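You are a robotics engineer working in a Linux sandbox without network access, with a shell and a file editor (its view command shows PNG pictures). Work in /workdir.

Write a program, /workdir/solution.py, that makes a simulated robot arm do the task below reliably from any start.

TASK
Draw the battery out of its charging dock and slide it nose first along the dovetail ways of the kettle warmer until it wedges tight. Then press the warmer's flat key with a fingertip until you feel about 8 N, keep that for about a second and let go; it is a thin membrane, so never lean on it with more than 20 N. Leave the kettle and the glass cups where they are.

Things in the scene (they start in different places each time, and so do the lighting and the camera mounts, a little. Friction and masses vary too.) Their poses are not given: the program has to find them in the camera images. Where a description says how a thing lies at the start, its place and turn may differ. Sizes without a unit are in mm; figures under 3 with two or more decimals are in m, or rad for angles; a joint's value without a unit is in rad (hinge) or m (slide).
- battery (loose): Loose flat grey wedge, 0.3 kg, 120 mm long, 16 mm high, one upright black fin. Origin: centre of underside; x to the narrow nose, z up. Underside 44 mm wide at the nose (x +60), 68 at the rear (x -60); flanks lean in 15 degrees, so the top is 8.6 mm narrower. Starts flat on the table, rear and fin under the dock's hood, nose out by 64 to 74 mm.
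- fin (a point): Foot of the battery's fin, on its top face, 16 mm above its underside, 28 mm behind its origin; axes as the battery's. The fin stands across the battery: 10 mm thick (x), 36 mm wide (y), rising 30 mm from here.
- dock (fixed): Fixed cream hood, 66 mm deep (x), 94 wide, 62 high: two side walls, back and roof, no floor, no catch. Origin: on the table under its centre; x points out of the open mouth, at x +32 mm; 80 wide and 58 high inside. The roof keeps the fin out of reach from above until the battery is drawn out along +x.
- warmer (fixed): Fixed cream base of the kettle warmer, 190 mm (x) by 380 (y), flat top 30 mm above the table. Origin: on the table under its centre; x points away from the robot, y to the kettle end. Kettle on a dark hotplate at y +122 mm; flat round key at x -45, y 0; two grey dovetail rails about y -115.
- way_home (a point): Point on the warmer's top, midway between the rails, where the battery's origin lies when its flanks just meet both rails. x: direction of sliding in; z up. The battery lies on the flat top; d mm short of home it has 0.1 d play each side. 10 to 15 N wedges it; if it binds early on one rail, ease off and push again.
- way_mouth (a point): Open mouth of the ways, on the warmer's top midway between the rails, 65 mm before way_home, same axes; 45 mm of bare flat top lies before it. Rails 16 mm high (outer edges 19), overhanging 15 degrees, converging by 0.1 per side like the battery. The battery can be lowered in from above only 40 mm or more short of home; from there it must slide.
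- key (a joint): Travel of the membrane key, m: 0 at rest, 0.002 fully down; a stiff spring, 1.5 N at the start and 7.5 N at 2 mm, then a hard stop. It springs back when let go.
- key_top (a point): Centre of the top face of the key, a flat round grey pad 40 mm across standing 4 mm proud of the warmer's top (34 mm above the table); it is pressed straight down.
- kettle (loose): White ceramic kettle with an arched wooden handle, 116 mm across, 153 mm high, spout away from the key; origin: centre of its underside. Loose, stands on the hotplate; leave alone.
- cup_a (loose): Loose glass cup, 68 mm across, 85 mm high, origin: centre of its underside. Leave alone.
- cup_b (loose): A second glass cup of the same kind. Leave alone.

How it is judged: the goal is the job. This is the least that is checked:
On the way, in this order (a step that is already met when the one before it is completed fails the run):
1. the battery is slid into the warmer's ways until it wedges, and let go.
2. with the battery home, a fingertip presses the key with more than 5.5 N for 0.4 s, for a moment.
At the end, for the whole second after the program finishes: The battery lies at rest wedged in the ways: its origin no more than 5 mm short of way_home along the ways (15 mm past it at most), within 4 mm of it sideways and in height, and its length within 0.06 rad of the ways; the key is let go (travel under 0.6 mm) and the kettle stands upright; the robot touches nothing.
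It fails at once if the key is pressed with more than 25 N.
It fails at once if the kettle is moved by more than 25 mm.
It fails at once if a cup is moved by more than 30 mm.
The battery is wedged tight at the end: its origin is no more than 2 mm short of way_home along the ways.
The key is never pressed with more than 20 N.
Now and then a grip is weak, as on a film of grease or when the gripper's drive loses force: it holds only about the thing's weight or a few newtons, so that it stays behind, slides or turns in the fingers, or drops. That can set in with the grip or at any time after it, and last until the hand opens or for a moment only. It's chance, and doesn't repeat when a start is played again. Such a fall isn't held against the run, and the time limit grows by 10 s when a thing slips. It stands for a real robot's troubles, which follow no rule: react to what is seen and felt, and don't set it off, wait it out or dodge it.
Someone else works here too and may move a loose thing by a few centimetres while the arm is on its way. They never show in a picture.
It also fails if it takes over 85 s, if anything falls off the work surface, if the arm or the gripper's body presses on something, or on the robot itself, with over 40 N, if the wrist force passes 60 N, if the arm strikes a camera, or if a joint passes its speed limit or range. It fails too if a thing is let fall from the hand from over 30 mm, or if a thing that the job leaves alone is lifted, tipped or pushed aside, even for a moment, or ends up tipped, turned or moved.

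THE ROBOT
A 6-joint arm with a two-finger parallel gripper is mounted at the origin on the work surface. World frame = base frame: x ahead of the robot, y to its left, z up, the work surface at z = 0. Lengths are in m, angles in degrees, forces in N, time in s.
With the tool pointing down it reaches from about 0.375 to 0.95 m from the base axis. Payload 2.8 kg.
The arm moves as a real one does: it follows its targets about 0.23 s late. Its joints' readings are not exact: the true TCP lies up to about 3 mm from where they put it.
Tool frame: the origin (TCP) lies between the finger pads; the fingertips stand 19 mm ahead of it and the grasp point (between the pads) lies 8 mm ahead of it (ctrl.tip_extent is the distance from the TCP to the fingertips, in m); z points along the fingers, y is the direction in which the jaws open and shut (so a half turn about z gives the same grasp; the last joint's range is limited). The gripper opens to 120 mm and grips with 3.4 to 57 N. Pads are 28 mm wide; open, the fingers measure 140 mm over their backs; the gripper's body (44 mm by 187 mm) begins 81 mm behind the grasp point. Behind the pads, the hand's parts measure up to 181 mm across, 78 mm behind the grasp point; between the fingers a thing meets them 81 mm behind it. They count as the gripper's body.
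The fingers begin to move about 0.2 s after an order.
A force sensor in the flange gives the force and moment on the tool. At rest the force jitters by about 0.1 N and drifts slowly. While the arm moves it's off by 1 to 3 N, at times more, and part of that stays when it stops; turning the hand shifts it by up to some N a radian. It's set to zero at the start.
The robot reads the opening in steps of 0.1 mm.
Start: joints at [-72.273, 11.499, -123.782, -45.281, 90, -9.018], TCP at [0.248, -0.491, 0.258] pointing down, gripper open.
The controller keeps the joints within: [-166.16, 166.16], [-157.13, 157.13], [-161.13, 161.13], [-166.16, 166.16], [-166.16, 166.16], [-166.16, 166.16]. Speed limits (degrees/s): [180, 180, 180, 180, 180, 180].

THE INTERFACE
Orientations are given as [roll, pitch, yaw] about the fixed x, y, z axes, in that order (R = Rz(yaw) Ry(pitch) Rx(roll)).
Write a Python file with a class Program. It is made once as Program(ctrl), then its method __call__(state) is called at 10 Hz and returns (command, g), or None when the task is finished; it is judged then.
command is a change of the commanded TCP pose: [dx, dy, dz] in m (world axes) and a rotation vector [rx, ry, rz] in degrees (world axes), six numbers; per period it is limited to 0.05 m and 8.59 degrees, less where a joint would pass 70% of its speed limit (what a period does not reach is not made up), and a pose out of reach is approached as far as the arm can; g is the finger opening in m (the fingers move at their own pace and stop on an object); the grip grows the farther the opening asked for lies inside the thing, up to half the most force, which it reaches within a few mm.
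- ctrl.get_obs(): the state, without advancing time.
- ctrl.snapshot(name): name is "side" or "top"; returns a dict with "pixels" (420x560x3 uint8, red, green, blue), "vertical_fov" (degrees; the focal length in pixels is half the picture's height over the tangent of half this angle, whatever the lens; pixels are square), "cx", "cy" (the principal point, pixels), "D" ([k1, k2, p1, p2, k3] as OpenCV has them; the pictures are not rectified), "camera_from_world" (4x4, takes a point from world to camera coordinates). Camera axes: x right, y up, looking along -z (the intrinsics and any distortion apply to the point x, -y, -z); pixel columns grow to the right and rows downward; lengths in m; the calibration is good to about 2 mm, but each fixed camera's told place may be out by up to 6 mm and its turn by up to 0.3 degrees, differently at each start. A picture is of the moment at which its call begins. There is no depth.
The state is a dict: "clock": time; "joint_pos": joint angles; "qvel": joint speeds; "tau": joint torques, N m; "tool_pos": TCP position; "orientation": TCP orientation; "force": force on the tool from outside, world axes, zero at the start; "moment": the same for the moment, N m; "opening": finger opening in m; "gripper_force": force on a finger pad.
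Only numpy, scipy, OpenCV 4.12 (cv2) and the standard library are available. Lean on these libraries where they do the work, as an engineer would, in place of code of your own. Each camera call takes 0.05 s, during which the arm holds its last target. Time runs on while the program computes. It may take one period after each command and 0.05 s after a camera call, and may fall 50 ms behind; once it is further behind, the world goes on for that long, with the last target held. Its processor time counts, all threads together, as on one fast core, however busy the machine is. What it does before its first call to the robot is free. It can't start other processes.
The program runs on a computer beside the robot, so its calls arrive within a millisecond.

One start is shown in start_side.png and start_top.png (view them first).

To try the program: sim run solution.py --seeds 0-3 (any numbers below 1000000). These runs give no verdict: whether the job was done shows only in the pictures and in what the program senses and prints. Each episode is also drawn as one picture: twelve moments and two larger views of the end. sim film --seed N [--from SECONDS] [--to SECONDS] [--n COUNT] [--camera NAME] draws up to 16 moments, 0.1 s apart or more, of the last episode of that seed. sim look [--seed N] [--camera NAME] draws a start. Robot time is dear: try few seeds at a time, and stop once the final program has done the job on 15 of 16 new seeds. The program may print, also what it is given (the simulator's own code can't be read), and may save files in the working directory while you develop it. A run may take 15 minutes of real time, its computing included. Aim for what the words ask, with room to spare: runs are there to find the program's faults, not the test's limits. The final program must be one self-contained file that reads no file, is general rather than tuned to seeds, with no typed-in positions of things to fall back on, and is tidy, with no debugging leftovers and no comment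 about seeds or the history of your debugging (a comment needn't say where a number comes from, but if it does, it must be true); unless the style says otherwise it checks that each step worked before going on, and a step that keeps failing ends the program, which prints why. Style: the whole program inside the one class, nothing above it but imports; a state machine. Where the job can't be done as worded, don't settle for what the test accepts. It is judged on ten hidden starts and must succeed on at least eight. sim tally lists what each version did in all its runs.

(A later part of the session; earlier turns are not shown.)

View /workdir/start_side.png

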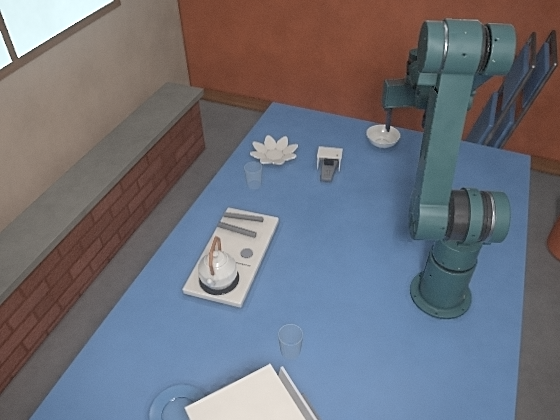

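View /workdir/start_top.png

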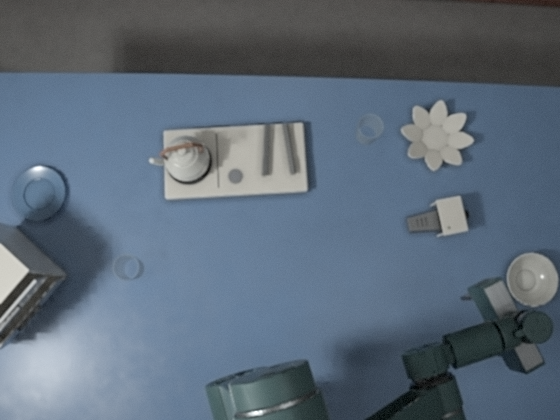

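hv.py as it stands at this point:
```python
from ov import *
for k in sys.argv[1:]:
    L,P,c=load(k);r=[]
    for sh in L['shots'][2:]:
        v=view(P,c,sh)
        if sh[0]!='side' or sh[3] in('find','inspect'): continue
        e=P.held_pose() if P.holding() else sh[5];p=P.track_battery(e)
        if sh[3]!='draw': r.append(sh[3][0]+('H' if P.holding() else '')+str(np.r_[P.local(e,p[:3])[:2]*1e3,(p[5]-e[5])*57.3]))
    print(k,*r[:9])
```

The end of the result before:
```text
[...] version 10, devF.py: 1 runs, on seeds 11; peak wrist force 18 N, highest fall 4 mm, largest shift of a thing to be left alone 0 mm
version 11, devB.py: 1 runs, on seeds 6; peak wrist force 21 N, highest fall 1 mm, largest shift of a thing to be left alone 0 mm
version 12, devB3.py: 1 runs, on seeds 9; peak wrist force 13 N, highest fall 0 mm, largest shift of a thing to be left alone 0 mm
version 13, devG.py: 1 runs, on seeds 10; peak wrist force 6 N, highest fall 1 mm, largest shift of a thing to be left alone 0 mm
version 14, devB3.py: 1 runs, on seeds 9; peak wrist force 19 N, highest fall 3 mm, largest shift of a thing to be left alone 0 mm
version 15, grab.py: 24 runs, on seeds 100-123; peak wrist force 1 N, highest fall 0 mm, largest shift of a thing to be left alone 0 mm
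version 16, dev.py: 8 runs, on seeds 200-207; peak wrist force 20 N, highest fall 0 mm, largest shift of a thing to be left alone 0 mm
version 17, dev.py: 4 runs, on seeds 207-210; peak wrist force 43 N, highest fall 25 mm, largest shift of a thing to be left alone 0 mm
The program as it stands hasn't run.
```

```bash
cd /workdir; sed -n 308,710p solution.py
```

```bash
cd /workdir; cat ov.py sh.py ld.py; ls -t logs | head -14; python3 hv.py $(ls -t logs | head -12 | cut -d. -f1); cat o1 o2 2>/dev/null | head -120
```

```text
        return "press"

    def state_press(self):
        """Press the key with one fingertip; a slight lean keeps the other one clear."""
        self.opening = 0.060
        ahead = self.heading(self.warmer)
        lean = Rotation.from_rotvec(np.radians(3) * np.cross(ahead, self.UP))
        rot = lean * self.fin_grasp(self.warmer)[1]
        finger = lean.apply(-(self.opening / 2 + 0.004) * ahead - self.ctrl.tip_extent * self.UP)
        contact = self.place(self.warmer, self.KEY) + self.bias - finger
        yield from self.move(np.append(contact[:2], max(self.pos[2], contact[2] + 0.04)), rot)
        yield from self.move(contact + 0.0055 * self.UP, speed=0.1)
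        yield from self.settle()
        load = yield from self.lean_on_key(contact[2] - 0.008)
        yield from self.move(contact + 0.05 * self.UP, speed=0.1)
        yield from self.settle()
        if load is None:
            return self.fault("no steady press on the key", "press")
        self.say(f"key pressed with {load:.1f} N and let go; done")
        return None

    def lean_on_key(self, lowest):
        """Feel for the key and hold the force on it; the mean force, or None."""
        readings = [(yield from self.mean_force())[2]] * 8
        while self.force()[2] - np.median(readings[-8:]) < 1.2:     # the zero drifts on the way
            if self.pos[2] < lowest:
                return None
            readings.append(self.force()[2])
            yield self.step(self.pos - self.UP * 0.004 * self.PERIOD)
        tare, held = np.median(readings[-8:]), []
        for _ in range(50):
            load = self.force()[2] - tare
            held = held + [load] if -0.8 < load - self.KEY_FORCE < 2 else []
            if len(held) == 9:          # the arm's lag makes up the second
                return np.mean(held)
            if load > 14 or self.pos[2] < lowest:
                break
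            yield self.step(self.pos - self.UP * 3.5e-5 * (self.KEY_FORCE + 0.2 - load))
        return None

    def state_put_down(self):
        """Feel the way down with a battery that hangs badly, to take it afresh."""
        yield from self.settle()
        tare = self.force()

        def touching():
            return self.force()[2] - tare[2] > 2.5 or self.empty()

        pose = self.held_pose()
        if not self.over_warmer(pose):
            yield from self.move(self.pos - max(pose[2] - 0.028, 0) * self.UP, stop=touching)
            yield from self.settle()
        yield from self.creep(-self.UP, self.held_pose()[2] + 0.008, 0.009, touching)
        self.battery = self.held_pose() * [1, 1, 0, 0, 0, 1]
        if self.empty() or self.over_warmer(self.battery):
            return "retreat"
        yield from self.grip(self.FIN_OPENING)
        yield from self.move(self.pos + 0.06 * self.UP)
        return "pick"

    def state_retreat(self):
        """Let go and park the arm out of the cameras' way."""
        yield from self.grip(max(self.obs["opening"] + 0.012, 0.030))
        yield from self.move(np.append(self.pos[:2], max(self.pos[2], 0.14)))
        yield from self.move(*self.park, arc=True)
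        yield from self.settle()
        return "find"

    # ------------------------------------------------------- grasps and checks

    def grasp(self, pose, fingertips, turn):
        """TCP position and rotation that put the fingertips at a point of the battery.

        The hand follows a roll of the battery but not a pitch, which it only clears.
        """
        rot = Rotation.from_euler("xz", pose[[3, 5]]) * Rotation.from_euler("xz", [np.pi, turn])
        rise = self.ctrl.tip_extent + 0.03 * abs(np.sin(pose[4]))
        return self.place(pose, fingertips) - rise * rot.apply(self.UP) + self.bias, rot

    def nose_grasp(self, pose):
        """Of the two grasps across the nose, the one that turns the last joint less."""
        now = np.radians(np.clip(self.obs["joint_pos"][5], -50, 50))
        turn = min((0.0, np.pi), key=lambda t: abs(self.wrist_angle(pose, t) - now))
        return self.grasp(pose, self.NOSE_GRIP, turn)

    def fin_grasp(self, pose):
        return self.grasp(pose, self.FIN_GRIP, self.flip - np.pi / 2)

    def wrist_angle(self, pose, turn):
        """About what the last joint reads with the hand over a pose, turned against it."""
        first_joint = np.arctan2(pose[1], pose[0]) - 0.17       # the wrist is offset sideways
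        return self.wrap(first_joint - pose[5] - turn)

    def choose_flip(self):
        """Turn the hand half round on the fin only if the last joint's range calls for it."""
        strained = abs(self.wrist_angle(self.battery, -np.pi / 2)) > np.radians(145)
        self.flip = np.pi if strained else 0.0

    def held_pose(self):
        """Where the cameras should see a battery held squarely by its fin."""
        in_hand = Rotation.from_euler("xyz", [np.pi, 0, self.flip - np.pi / 2])
        rot = self.tool_rotation() * in_hand.inv()
        reach = rot.apply(self.FIN_GRIP + self.ctrl.tip_extent * self.UP)
        return np.r_[self.obs["tool_pos"] - reach - self.bias, rot.as_euler("xyz")]

    def holding(self):
        return abs(self.obs["opening"] - self.FIN_THICKNESS) < 0.002

    def empty(self):
        return self.obs["opening"] < self.EMPTY

    def lost_grip(self):
        self.battery, self.sure_grip = self.held_pose(), False
        if self.empty():
            return self.fault("the battery slipped out of the fingers", "retreat")
        return self.fault("the battery turned in the fingers",
                          "carry" if self.holding() else "put_down")

    def convey(self, pos, rot):
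        """Move with the battery in hand; False if it did not stay square in the fingers."""
        arrived = yield from self.move(pos, rot, 0.28, lambda: not self.holding())
        yield from self.settle()
        return arrived and self.holding()

    def close_gently(self):
        """Close on a fin that may not slide, the hand giving way to what it feels."""
        tare = yield from self.mean_force()
        for _ in range(80):
            load = self.force() - tare
            if np.linalg.norm(load) < 6:
                self.opening -= 0.0013
            if self.opening < 0.006:
                return True
            yield self.step(self.pos + 0.0006 * load * self.PERIOD)
        return False

    def refine_bias(self, tolerance, weight):
        """Compare the held battery with its picture; False if they differ too much."""
        expected = self.held_pose()
        seen = self.track_battery(expected)
        if seen is None or np.linalg.norm(seen[:2] - expected[:2]) > tolerance:
            return False
        self.bias[:2] += weight * (expected - seen)[:2]
        return True

    def dock_in_backdrop(self):
        """Whether the side camera sees the held battery against the dock, which blurs its edge."""
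        view = self.look("side")
        battery = self.outline(view, [self.place(self.held_pose(), self.body)], 2)
        return (battery & self.outline(view, [self.place(self.dock, self.hood)])).any()

    def draw_distance(self, pose, clearance):
        """How far the battery must go for its rear to clear the dock's mouth."""
        rear = self.local(self.dock, self.place(pose, self.body[1:3]))
        if abs(rear[:, 1].mean()) > 0.05 or rear[:, 0].max() < -0.04:
            return 0.0
        return self.MOUTH_X + clearance - rear[:, 0].min()

    def in_ways(self, pose):
        x, y, z = self.local(self.warmer, pose[:3]) - self.HOME
        square = np.abs(self.wrap(pose[3:] - self.warmer[3:])).max() < 0.15
        return square and -0.1 < x < 0.02 and abs(y) < 0.005 - 0.1 * min(x, 0) and abs(z) < 0.003

    def over_warmer(self, pose):
        x, y, _ = np.abs(self.local(self.warmer, self.place(pose, self.body[:4]))).T
        return np.any((x < 0.097) & (y < 0.192))

    def hover(self, pos, rot):
        """Go above a grasp, high over the dock and the cups if it is far away."""
        far = np.linalg.norm((pos - self.pos)[:2]) > 0.1
        height = max(0.13 if far else 0.10, pos[2] + 0.06)
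        if self.pos[2] < height - 0.01:
            yield from self.move(np.append(self.pos[:2], height))
        yield from self.move(pos - rot.apply(self.UP) * (height - pos[2]), rot, arc=far)

    def approach(self, grasp, opening):
        """Put the open fingers around a grasp, looking twice on the way for a moved battery."""
        self.opening = opening
        for _ in range(3):
            pos, rot = grasp(self.battery)
            down = rot.apply(self.UP)
            for leg in (self.hover(pos, rot), self.move(pos - 0.03 * down, rot, 0.15)):
                yield from leg
                yield from self.settle()
                seen = self.track_battery(self.battery)
                if seen is None:
                    return False
                if (np.linalg.norm(seen[:2] - self.battery[:2]) > 0.009
                        or abs(self.wrap(seen[5] - self.battery[5])) > 0.14):
                    self.say("the battery has moved; following it")
                    self.battery = seen
                    break
            else:
                return (yield from self.descend(pos, down))
        return False

    def descend(self, pos, down):
        """The last stretch to a grasp, slow enough to stop on a touch."""
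        tare = self.force()

        def touching():
            return self.force()[2] - tare[2] > 5

        unsure = 0.013 if self.over_warmer(self.battery) else 0.0       # of its height there
        if not (yield from self.creep(down, (pos - self.pos) @ down - unsure, 0.015, touching)):
            return False
        if unsure and not (yield from self.creep(down, unsure, 0.006, touching)):
            self.battery[2] += 0.008        # it lies higher than it looked, so on something
            self.sure_grip = False
            yield from self.move(self.pos - 0.004 * down)
        yield from self.wait(0.3)
        return True

    # ------------------------------------------------------------------ motion

    def force(self):
        return np.array(self.obs["force"])

    def tool_rotation(self):
        return Rotation.from_euler("xyz", self.obs["orientation"], degrees=True)

    def sync(self):
        """Take the measured pose for the commanded one."""
        self.pos, self.rot = np.array(self.obs["tool_pos"]), self.tool_rotation()

    def step(self, pos, rot=None):
        rot = self.rot if rot is None else rot
        command = np.r_[pos - self.pos, (rot * self.rot.inv()).as_rotvec(degrees=True)]
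        self.pos, self.rot = pos, rot
        return command

    def wait(self, seconds):
        for _ in range(round(seconds / self.PERIOD)):
            yield np.zeros(6)

    def settle(self):
        """Wait for the arm to stop, and note any motion that it has not made."""
        yield from self.wait(0.4)
        for _ in range(12):
            before = np.array(self.obs["tool_pos"])
            yield np.zeros(6)
            if np.linalg.norm(self.obs["tool_pos"] - before) < 0.0003:
                break
        if (np.linalg.norm(self.obs["tool_pos"] - self.pos) > 0.004
                or (self.tool_rotation() * self.rot.inv()).magnitude() > 0.012):
            self.sync()

    def mean_force(self):
        readings = []
        for _ in range(3):
            yield np.zeros(6)
            readings.append(self.force())
        return np.mean(readings, axis=0)

    def grip(self, opening):
        self.opening = opening
        yield from self.wait(0.7)

    def halt(self):
        """Call back the part of the motion that the lagging arm has not made yet."""
        yield self.step(np.array(self.obs["tool_pos"]))

    def move(self, pos, rot=None, speed=0.4, stop=None, arc=False):
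        """Smooth move, straight or in an arc about the base; False if stop() ended it."""
        start, start_rot = self.pos, self.rot
        turn = np.zeros(3) if rot is None else (rot * start_rot.inv()).as_rotvec()
        if abs(turn[2]) > 1:        # go the way round that the last joint's range allows
            swing = self.wrap(np.arctan2(pos[1], pos[0]) - np.arctan2(start[1], start[0]))
            if abs(np.radians(self.obs["joint_pos"][5]) + swing - turn[2]) > np.pi:
                turn *= 1 - 2 * np.pi / np.linalg.norm(turn)
        distance = np.linalg.norm(pos - start)
        duration = max(np.pi / 2 * distance / speed, 2.2 * np.sqrt(distance),
                       np.pi / 2 * np.linalg.norm(turn) / np.radians(78), self.PERIOD)
        count = int(np.ceil(duration / self.PERIOD))
        radii = np.hypot(*start[:2]), np.hypot(*pos[:2])
        for share in 0.5 - 0.5 * np.cos(np.pi * np.arange(1, count + 1) / count):
            point = start + share * (pos - start)
            if arc:
                point[:2] *= np.interp(share, (0, 1), radii) / np.hypot(*point[:2])
            yield self.step(point, Rotation.from_rotvec(share * turn) * start_rot)
            if stop and stop():
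                yield from self.halt()
                return False
        return True

    def creep(self, direction, distance, speed, stop):
        """Move at an even speed; False if stop() ended it."""
        count = max(1, int(np.ceil(distance / speed / self.PERIOD)))
        for _ in range(count):
            yield self.step(self.pos + direction * distance / count)
            if stop():
                yield from self.halt()
                return False
        return True

    # ---------------------------------------------------------------- geometry

    @staticmethod
    def prism(foot, z0, top, z1):
        """A solid's eight corners, in m, from two anticlockwise outlines in mm."""
        return np.array([(*p, z0) for p in foot] + [(*p, z1) for p in top]) / 1000

    def box(self, x0, x1, y0, y1, z0, z1):
        outline = [(x1, y1), (x0, y1), (x0, y0), (x1, y0)]
        return self.prism(outline, z0, outline, z1)

    @staticmethod
    def place(pose, points):
        return Rotation.from_euler("xyz", pose[3:]).apply(points) + pose[:3]

    @staticmethod
    def local(pose, points):
        return Rotation.from_euler("xyz", pose[3:]).inv().apply(points - pose[:3])

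    def placed(self, pose, solids):
        return [self.place(pose, solid) for solid in solids]

    def offset(self, pose, shift):
        return np.r_[self.place(pose, shift), pose[3:]]

    @staticmethod
    def heading(pose):
        return np.array([np.cos(pose[5]), np.sin(pose[5]), 0.0])

    @staticmethod
    def wrap(angle):
        return (angle + np.pi) % (2 * np.pi) - np.pi

    @staticmethod
    def grid(xs, ys, z):
        """Points on a level plane, shaped (len(xs), len(ys), 3)."""
        return np.stack(np.broadcast_arrays(np.array(xs)[:, None], np.array(ys), z), axis=-1)

    def hand_solids(self):
        """The fingers and the gripper's body, where the cameras see them."""
        gap = self.obs["opening"] * 500
        solids = [self.box(-14, 14, gap, gap + 11, -75, 19),
                  self.box(-14, 14, -gap - 11, -gap, -75, 19),
                  self.box(-24, 24, -95, 95, -150, -72)]
        pose = np.r_[self.obs["tool_pos"] - self.bias, np.radians(self.obs["orientation"])]
        return self.placed(pose, solids)

    # ------------------------------------------------------------------ vision

    def look(self, name):
        """A picture as brightness and tint. The tint is 0 on the table, lit or in shadow."""
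        shot = self.ctrl.snapshot(name)
        rgb = shot["pixels"].astype(np.float32)
        focal = len(rgb) / 2 / np.tan(np.radians(shot["vertical_fov"]) / 2)
        view = {"name": name, "D": np.array(shot["D"], float),
                "K": np.array([[focal, 0, shot["cx"]], [0, focal, shot["cy"]], [0, 0, 1]]),
                "T": self.mount[name] @ np.diag([1, -1, -1, 1]) @ shot["camera_from_world"]}
        reach = self.grid(np.arange(0.3, 0.85, 0.02), np.arange(-0.5, 0.5, 0.02), 0.0)
        table = np.median(self.sample(view, rgb, reach), axis=(0, 1))
        grey = cv2.cvtColor(rgb, cv2.COLOR_RGB2GRAY)
        soft = rgb + (cv2.GaussianBlur(grey, (0, 0), self.COLOUR_BLUR) - grey)[..., None]
        tint = (soft[..., 0] - table[0] / table[2] * soft[..., 2]) / (table[2] - table[0])
        view["tint"] = cv2.GaussianBlur(tint, (0, 0), 0.7)
        view["light"] = cv2.GaussianBlur(grey, (0, 0), 0.7) / table.mean()
        return view

    @staticmethod
    def pinhole(camera, points):
        local = points @ camera[:3, :3].T + camera[:3, 3]
        return local[..., :2] / local[..., 2:]

    def project(self, view, points):
        k1, k2, p1, p2, k3 = view["D"]
        x, y = np.moveaxis(self.pinhole(view["T"], points), -1, 0)
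        r2 = x * x + y * y
        radial = 1 + r2 * (k1 + r2 * (k2 + r2 * k3)) + 2 * (p1 * y + p2 * x)
        bent = np.stack([x * radial + p2 * r2, y * radial + p1 * r2], axis=-1)
        return (bent * view["K"][0, 0] + view["K"][:2, 2]).astype(np.float32)

    def sample(self, view, image, points):
        return cv2.remap(image, self.project(view, points), None, cv2.INTER_LINEAR)

    def outline(self, view, solids, grow=0):
        """Mask of the solids in the picture, grown (or shrunk) by some pixels."""
        mask = np.zeros(view["tint"].shape, np.uint8)
        for solid in solids:
            corners = np.rint(self.project(view, solid)).astype(np.int32)
            cv2.fillConvexPoly(mask, cv2.convexHull(corners), 1)
        disc = cv2.getStructuringElement(cv2.MORPH_ELLIPSE, (2 * abs(grow) + 1,) * 2)
        return (cv2.dilate if grow > 0 else cv2.erode)(mask, disc) > 0

    def shades(self, view, hidden=()):
        """How cream, grey, black and table-like each pixel is: -1 to 1, 0 where hidden."""
        tint = view["tint"] / self.white[view["name"]]
        cream = np.clip((tint - 0.68) / 0.1, -1, 1)
        table = np.clip((0.22 - tint) / 0.1, -1, 1)
        black = np.clip((0.6 - view["light"]) / 0.3, -1, 1)
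        shown = ~self.outline(view, hidden)
        return cream * shown, -np.maximum(cream, table) * shown, black * shown, table * shown

    def search(self, view, probes, centre, span, yaws, cell):
        """Best level pose for probes (picture, points of the thing at one height, weight)."""
        margin = int(max(np.abs(points).max() for _, points, _ in probes) * 1.5 / cell) + 1
        half = [int(s / cell) for s in span]
        xs, ys = (c + cell * np.arange(-n - margin, n + margin + 1) for c, n in zip(centre, half))
        rows, cols = 2 * half[0] + 1, 2 * half[1] + 1
        layers = []
        for image, points, weight in probes:
```

```text
from sh import *
np.set_printoptions(precision=1,suppress=True,linewidth=200)
U=np.array([1000,1000,1000,57.3,57.3,57.3])
def overlay(P,v,sh,pose,extra=(),z=8,r=25):
    x,y=P.project(v,pose[:3]+[0,0,.012]).astype(int)
    im=cv2.resize(sh[1]['pixels'][y-r:y+r,x-r:x+r,::-1],None,fx=z,fy=z,interpolation=2)
    for col,sol in [((0,255,255),P.placed(pose,[P.body,P.fin])),((0,0,255),extra)]:
        for s in sol:
            q=(P.project(v,s)-[x-r,y-r]+.5)*z-.5
            for f in P.FACES:
                if cv2.contourArea(q[f].astype(np.float32),True)<0: cv2.polylines(im,[np.rint(q[f]*16).astype(np.int32)],True,col,1,cv2.LINE_AA,4)
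    return im
def sheet(out,n=4):
    while len(out)%n:out.append(out[0]*0)
    cv2.imwrite('pics/m.png',np.vstack([np.hstack(out[i:i+n]) for i in range(0,len(out),n)]))
if __name__=='__main__':
  out=[]
  for k in sys.argv[1:]:
    L,P,c=load(k)
    for sh in L['shots'][2:]:
        if sh[0]!='side' or sh[3]=='find': continue
        v=view(P,c,sh);near=P.held_pose() if P.holding() else sh[5]
        p=P.track_battery(near)
        if p is None: continue
        out.append(overlay(P,v,sh,p,P.hand_solids()[:2]+P.placed(P.warmer,[P.base]+P.rails)));print(k,sh[3],P.local(near,p[:3])*1e3)
  sheet(out)
import pickle,sys,numpy as np,cv2
from solution import Program
class C: tip_extent=.019
def load(k):
    L=__import__('ld').rd(k);c=C();P=Program(c);P.warmer=L['W'];P.dock=L['D'];P.mount=L['mount'];P.white=L['white']
    S=L['shots'];P.mount={n:np.eye(4) for n in P.mount};c.snapshot=lambda n:S[n=='side'][1];P.obs=S[0][2];list(P.state_survey())
    return L,P,c
def view(P,c,sh):
    c.snapshot=lambda n:sh[1];P.obs=sh[2];P.bias=sh[4].copy();return P.look(sh[0])
if __name__=='__main__':
    out=[]
    for a in sys.argv[1:]:
        k,t=a.split(':');L,P,c=load(k)
        for sh in L['shots']:
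            if abs(sh[2]['clock']-float(t))<.6:
                v=view(P,c,sh);x,y=P.project(v,sh[5][:3]).astype(int)
                out.append(cv2.resize(sh[1]['pixels'][y-45:y+35,x-40:x+40,::-1],None,fx=5,fy=5,interpolation=2))
    while len(out)%4:out.append(out[0]*0)
    cv2.imwrite('pics/m.png',np.vstack([np.hstack(out[i:i+4]) for i in range(0,len(out),4)]))
import pickle
def rd(k):
    f=open(f'logs/{k}.pk','rb');L=dict(log=[],shots=[])
    while 1:
        try:r=pickle.load(f)
        except Exception: return L
        if isinstance(r,dict): return r
        L['log'].append(r[0]);L['shots']+=r[1];L.update(r[2])
20581848.pk
20581837.pk
20581842.pk
20581855.pk
20268316.pk
20259869.pk
20266963.pk
20263334.pk
20196859.pk
20197061.pk
20196973.pk
20197213.pk
19854352.pk
19853435.pk
20581848 p[-1.5  0.2  0.1] p[-4.1  0.3  0. ] pH[-3.3  2.3  0. ] cH[2.  5.7 0. ] cH[2.2 5.7 0. ] p[1.4 2.4 1.2] p[1.5 0.9 3.1] pH[2.5 1.9 0. ] cH[-0.5  3.4  0. ]
20581837 p[-1.8 -0.1 -1.5] p[-2.2 -0.3 -1.2] pH[-8.9 -0.8  0. ] cH[-0.4  0.1  0. ] cH[-1.5  4.9  0. ] p[ 0.1 -2.3  1.8] p[ 0.7 -3.3  3. ] pH[ 0.8 -2.3  0. ] cH[-0.2 -0.1  0. ]
20581842 p[-0.9 -0.1  0.9] p[-1.3  0.1  0.8] pH[-4.7  1.3  0. ] cH[-0.3  0.4  0. ] cH[-0.3  0.3  0. ]
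20581855 p[0.9 0.3 0. ] p[ 0.1  0.7 -0.1] pH[-9.9  1.9  0. ] cH[4. 4. 0.] cH[4.1 4.  0. ]
20268316 p[-1.1  0.1  0.5] p[-3.1  0.2  0.8] pH[-3.   1.9  0. ] cH[2.4 3.9 0. ] p[1.8 1.1 1.6] p[ 1.8 -0.1  3.2] pH[ 2.8 -0.5  0. ] cH[-0.1  5.4  0. ] p[-0.9  2.2  1.3]
20259869 p[-0.1  0.2 -0.8] p[-1.7  0.  -0.5] pH[-5.9 -0.   0. ] cH[-1.1 -4.3  0. ]
20266963 p[-0.9  0.  -0.8] p[-1.4 -0.1 -0.9] pH[-3.6 -1.   0. ] cH[-0.2 -2.8  0. ]
20263334 p[-1.4  0.2  0.3] p[-2.1  0.3  0.3] pH[-0.6  0.9  0. ] cH[2.3 0.7 0. ]
20196859 p[-1.9 -0.9  1.1] p[-3.6 -0.7  0.3] pH[-1.7 -1.4  0. ] cH[-1.6 -4.7  0. ]
20197061 p[-1.2  0.1 -0.9] p[-2.2 -0.  -1.2] pH[ 1.3 -0.3  0. ] cH[-0.2 -2.3  0. ]
20196973 p[-0.6  0.2  0.4] p[-1.   0.1  1. ] pH[-3.2  0.5  0. ] cH[ 1.6 -1.2  0. ]
20197213 p[-2.2  0.1 -1.9] p[-3.6 -0.  -2. ] pH[1.8 1.3 0. ] cH[ 0.1 -2.7  0. ]
seed 207: ran (71.72 s, 0.17 s of it while the program computed)
  peaks (forces smoothed over 0.04 s; joint_speed as a share of its limit): {'wrist_N': 43.24, 'joint_speed': 0.42}
  printed:
    /workdir/logs/20581848.pk
    [  0.5 s]   find [ 529.1 -221.3    0.     0.     0.   121.8] sc 0.52 W [648.8  71.4   2.1] D [ 554.2 -257.8  121.2]
    [  3.0 s]   draw track [-3.  -0.4  0.   0.   0.   0. ] sc 0.43 bias [0. 0. 0.]
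    [  4.4 s]   draw track [-2.6  0.3  0.   0.   0.  -0.5] sc 0.39 bias [0. 0. 0.]
    [ 10.3 s] the battery slipped or stuck on its way out -> draw
    [ 11.5 s]   draw track [-22.3  -2.9   0.    0.    0.    0.6] sc 0.37 bias [0. 0. 0.]
    [ 11.5 s] the battery has moved; following it
    [ 12.4 s]   draw track [ 0.  -0.5  0.   0.   0.   0.4] sc 0.37 bias [0. 0. 0.]
    [ 13.6 s]   draw track [-0.2 -0.7  0.   0.   0.   0.4] sc 0.34 bias [0. 0. 0.]
    [ 20.7 s]   draw track [2.8 0.1 0.  0.  0.  0.2] sc 0.82 bias [0. 0. 0.]
    [ 20.7 s] battery drawn out
    [ 23.7 s]   pick track [-1.5  0.2  0.   0.   0.   0.1] sc 0.83 bias [0.1 0.1 0. ]
    [ 24.6 s]   pick track [-4.1  0.3  0.   0.   0.   0. ] sc 0.71 bias [0.1 0.1 0. ]
    [ 27.8 s]   pick track [-3.3  2.3  0.   0.1 -0.   0. ] sc 0.60 bias [0.1 0.1 0. ]
    [ 31.4 s]   carry track [ 2.2  5.7  0.  -0.  -0.   0. ] sc 0.36 bias [0.3 4.1 0. ]
    [ 34.8 s] the battery came down on a rail -> carry
    [ 36.5 s] the battery may hang askew -> put_down
    [ 43.4 s]   pick track [1.4 2.4 0.  0.  0.  1.2] sc 0.87 bias [0.3 4.1 0. ]
    [ 44.5 s]   pick track [1.5 0.9 0.  0.  0.  3.1] sc 0.85 bias [0.3 4.1 0. ]
    [ 47.6 s]   pick track [2.5 1.9 0.  0.  0.  0. ] sc 0.56 bias [0.3 4.1 0. ]
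    [ 49.2 s]   carry track [-0.4  3.6  0.   0.   0.   0. ] sc 0.35 bias [-2.2  2.2  0. ]
    [ 52.7 s] the battery came down on a rail -> carry
    [ 54.4 s] the battery may hang askew -> put_down
    [ 61.4 s]   pick track [-0.7  0.4  0.   0.   0.   1.9] sc 0.84 bias [-2.2  2.2  0. ]
    [ 62.4 s]   pick track [-0.5 -1.   0.   0.   0.   3.2] sc 0.85 bias [-2.2  2.2  0. ]
    [ 65.6 s]   pick track [0.  0.4 0.  0.  0.  0. ] sc 0.58 bias [-2.2  2.2  0. ]
    [ 66.9 s]   carry track [-0.4  3.5  0.   0.   0.   0. ] sc 0.38 bias [-2.2  1.7  0. ]
    [ 70.4 s] the battery came down on a rail -> carry
    [ 70.4 s] giving up: 'carry' keeps failing; last trouble: the battery came down on a rail
seed 208: ran (52.2 s, 0.15 s of it while the program computed)
  peaks (forces smoothed over 0.04 s; joint_speed as a share of its limit): {'wrist_N': 17.32, 'joint_speed': 0.42}
  printed:
    /workdir/logs/20581842.pk
    [  0.5 s]   find [ 537.  -263.2    0.     0.     0.   128. ] sc 0.50 W [683.7  44.6   0.9] D [ 559.6 -294.7  127.5]
    [  2.9 s]   draw track [-4.4  1.7  0.   0.   0.  -2.7] sc 0.48 bias [0. 0. 0.]
    [  4.3 s]   draw track [-4.4 -0.3  0.   0.   0.   1.1] sc 0.46 bias [0. 0. 0.]
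    [ 11.2 s]   draw track [-3.3 -1.3  0.   0.   0.   0.7] sc 0.79 bias [0. 0. 0.]
    [ 11.2 s] battery drawn out
    [ 14.1 s]   pick track [-0.9 -0.1  0.   0.   0.   0.9] sc 0.83 bias [-0.7 -0.6  0. ]
    [ 15.1 s]   pick track [-1.3  0.1  0.   0.   0.   0.8] sc 0.73 bias [-0.7 -0.6  0. ]
    [ 18.2 s]   pick track [-4.7  1.3 -0.  -0.   0.   0. ] sc 0.63 bias [-0.7 -0.6  0. ]
    [ 22.1 s]   carry track [-0.3  0.3 -0.  -0.  -0.1  0. ] sc 0.40 bias [-2.7  3.9  0. ]
    [ 27.4 s] battery set down in the ways
    [ 36.6 s]   shove 14.4023890327093 short -0.86 off [ 3.9 -0.5  2.7]
    [ 40.8 s]   shove 14.481736424660223 short -0.85 off [7.5 0.6 3.8]
    [ 42.0 s] battery wedged with 14.5 N
    [ 42.5 s]   inspect track [0. 1. 0. 0. 0. 0.] sc 0.50 bias [-2.7  3.9  0. ]
    [ 50.9 s] key pressed with 8.3 N and let go; done
seed 209: ran (51.36 s, 0.21 s of it while the program computed)
  peaks (forces smoothed over 0.04 s; joint_speed as a share of its limit): {'wrist_N': 19.76, 'joint_speed': 0.49}
  printed:
    /workdir/logs/20581855.pk
    [  0.5 s]   find [ 478.3 -417.     0.     0.     0.   114.5] sc 0.49 W [648.7  87.2 -11.5] D [ 492.4 -451.5  114.9]
    [  2.5 s]   draw track [-4.8  0.2  0.   0.   0.   4.1] sc 0.41 bias [0. 0. 0.]
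    [  4.1 s]   draw track [-7.7 -0.5  0.   0.   0.   5.3] sc 0.36 bias [0. 0. 0.]
    [ 10.9 s]   draw track [-5.3  3.2  0.   0.   0.   1.9] sc 0.68 bias [0. 0. 0.]
    [ 10.9 s] battery drawn out
    [ 13.9 s]   pick track [0.9 0.3 0.  0.  0.  0. ] sc 0.81 bias [4. 2. 0.]
    [ 14.8 s]   pick track [ 0.1  0.7  0.   0.   0.  -0.1] sc 0.64 bias [4. 2. 0.]
    [ 18.0 s]   pick track [-9.9  1.9  0.  -0.   0.   0. ] sc 0.59 bias [4. 2. 0.]
    [ 21.8 s]   carry track [ 4.1  4.  -0.   0.   0.   0. ] sc 0.65 bias [ 1.2 11.7  0. ]
    [ 27.1 s] battery set down in the ways
    [ 36.3 s]   shove 14.732156973193701 short -1.37 off [ 4.4 -2.7  2.4]
    [ 40.1 s]   shove 14.37040665332845 short -1.35 off [ 8.  -2.7  3. ]
    [ 41.3 s] battery wedged with 14.4 N
    [ 42.0 s]   inspect track [-4.3  1.2  0.   0.   0.   0. ] sc 0.68 bias [-2.1  9.5  0. ]
    [ 50.1 s] key pressed with 7.7 N and let go; done
seed 210: ran (66.33 s, 0.23 s of it while the program computed)
  peaks (forces smoothed over 0.04 s; joint_speed as a share of its limit): {'wrist_N': 18.53, 'joint_speed': 0.5}
  printed:
    /workdir/logs/20581837.pk
    [  0.5 s]   find [ 430.4 -389.2    0.     0.     0.    78.9] sc 0.57 W [630.8 199.    2.8] D [ 425.2 -437.2   80.6]
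    [  2.5 s]   draw track [-4.6 -1.6  0.   0.   0.   1.4] sc 0.47 bias [0. 0. 0.]
    [  4.1 s]   draw track [-5.2 -0.4  0.   0.   0.  -0.9] sc 0.44 bias [0. 0. 0.]
    [ 10.7 s]   draw track [-4.  -3.5  0.   0.   0.  -0.6] sc 0.64 bias [0. 0. 0.]
    [ 10.7 s] battery drawn out
    [ 13.6 s]   pick track [-1.8 -0.1  0.   0.   0.  -1.5] sc 0.77 bias [-3.9  0.8  0. ]
    [ 14.5 s]   pick track [-2.2 -0.3  0.   0.   0.  -1.2] sc 0.68 bias [-3.9  0.8  0. ]
    [ 17.7 s]   pick track [-8.9 -0.8 -0.  -0.  -0.   0. ] sc 0.60 bias [-3.9  0.8  0. ]
    [ 20.8 s]   carry track [-1.5  4.9  0.   0.1 -0.   0. ] sc 0.71 bias [-2.8  9.7  0. ]
    [ 21.7 s] the battery slipped out of the fingers -> retreat
    [ 25.7 s]   find [466.1 -53.4   0.    0.    0.    6.6] sc 0.84 W [630.8 199.    2.8] D [ 425.2 -437.2   80.6]
    [ 28.5 s]   pick track [ 0.1 -2.3  0.   0.   0.   1.8] sc 0.80 bias [-1.6  6.3  0. ]
    [ 29.9 s]   pick track [ 0.7 -3.3  0.   0.   0.   3. ] sc 0.78 bias [-1.6  6.3  0. ]
    [ 33.0 s]   pick track [ 0.8 -2.3 -0.   0.  -0.   0. ] sc 0.66 bias [-1.6  6.3  0. ]
    [ 34.6 s]   carry track [ 0.  -0.   0.  -0.  -0.1  0. ] sc 0.68 bias [-2.7  8.4  0. ]
    [ 40.0 s] battery set down in the ways
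    [ 50.4 s]   shove 13.126237801810449 short -0.76 off [ 3.8 -1.7 -0.5]
    [ 54.8 s]   shove 14.253496556375167 short -0.73 off [ 7.4 -1.7 -0.1]
    [ 56.0 s] battery wedged with 14.3 N
    [ 56.7 s]   inspect track [0. 0. 0. 0. 0. 0.] sc 0.66 bias [-2.7  8.5  0. ]
    [ 65.0 s] key pressed with 8.2 N and let go; done
seed 207 drawn, picture: /workdir/pics/film_66_207.png
seed 208 drawn, picture: /workdir/pics/film_66_208.png
seed 209 drawn, picture: /workdir/pics/film_66_209.png
seed 210 drawn, picture: /workdir/pics/film_66_210.png
4 run
```

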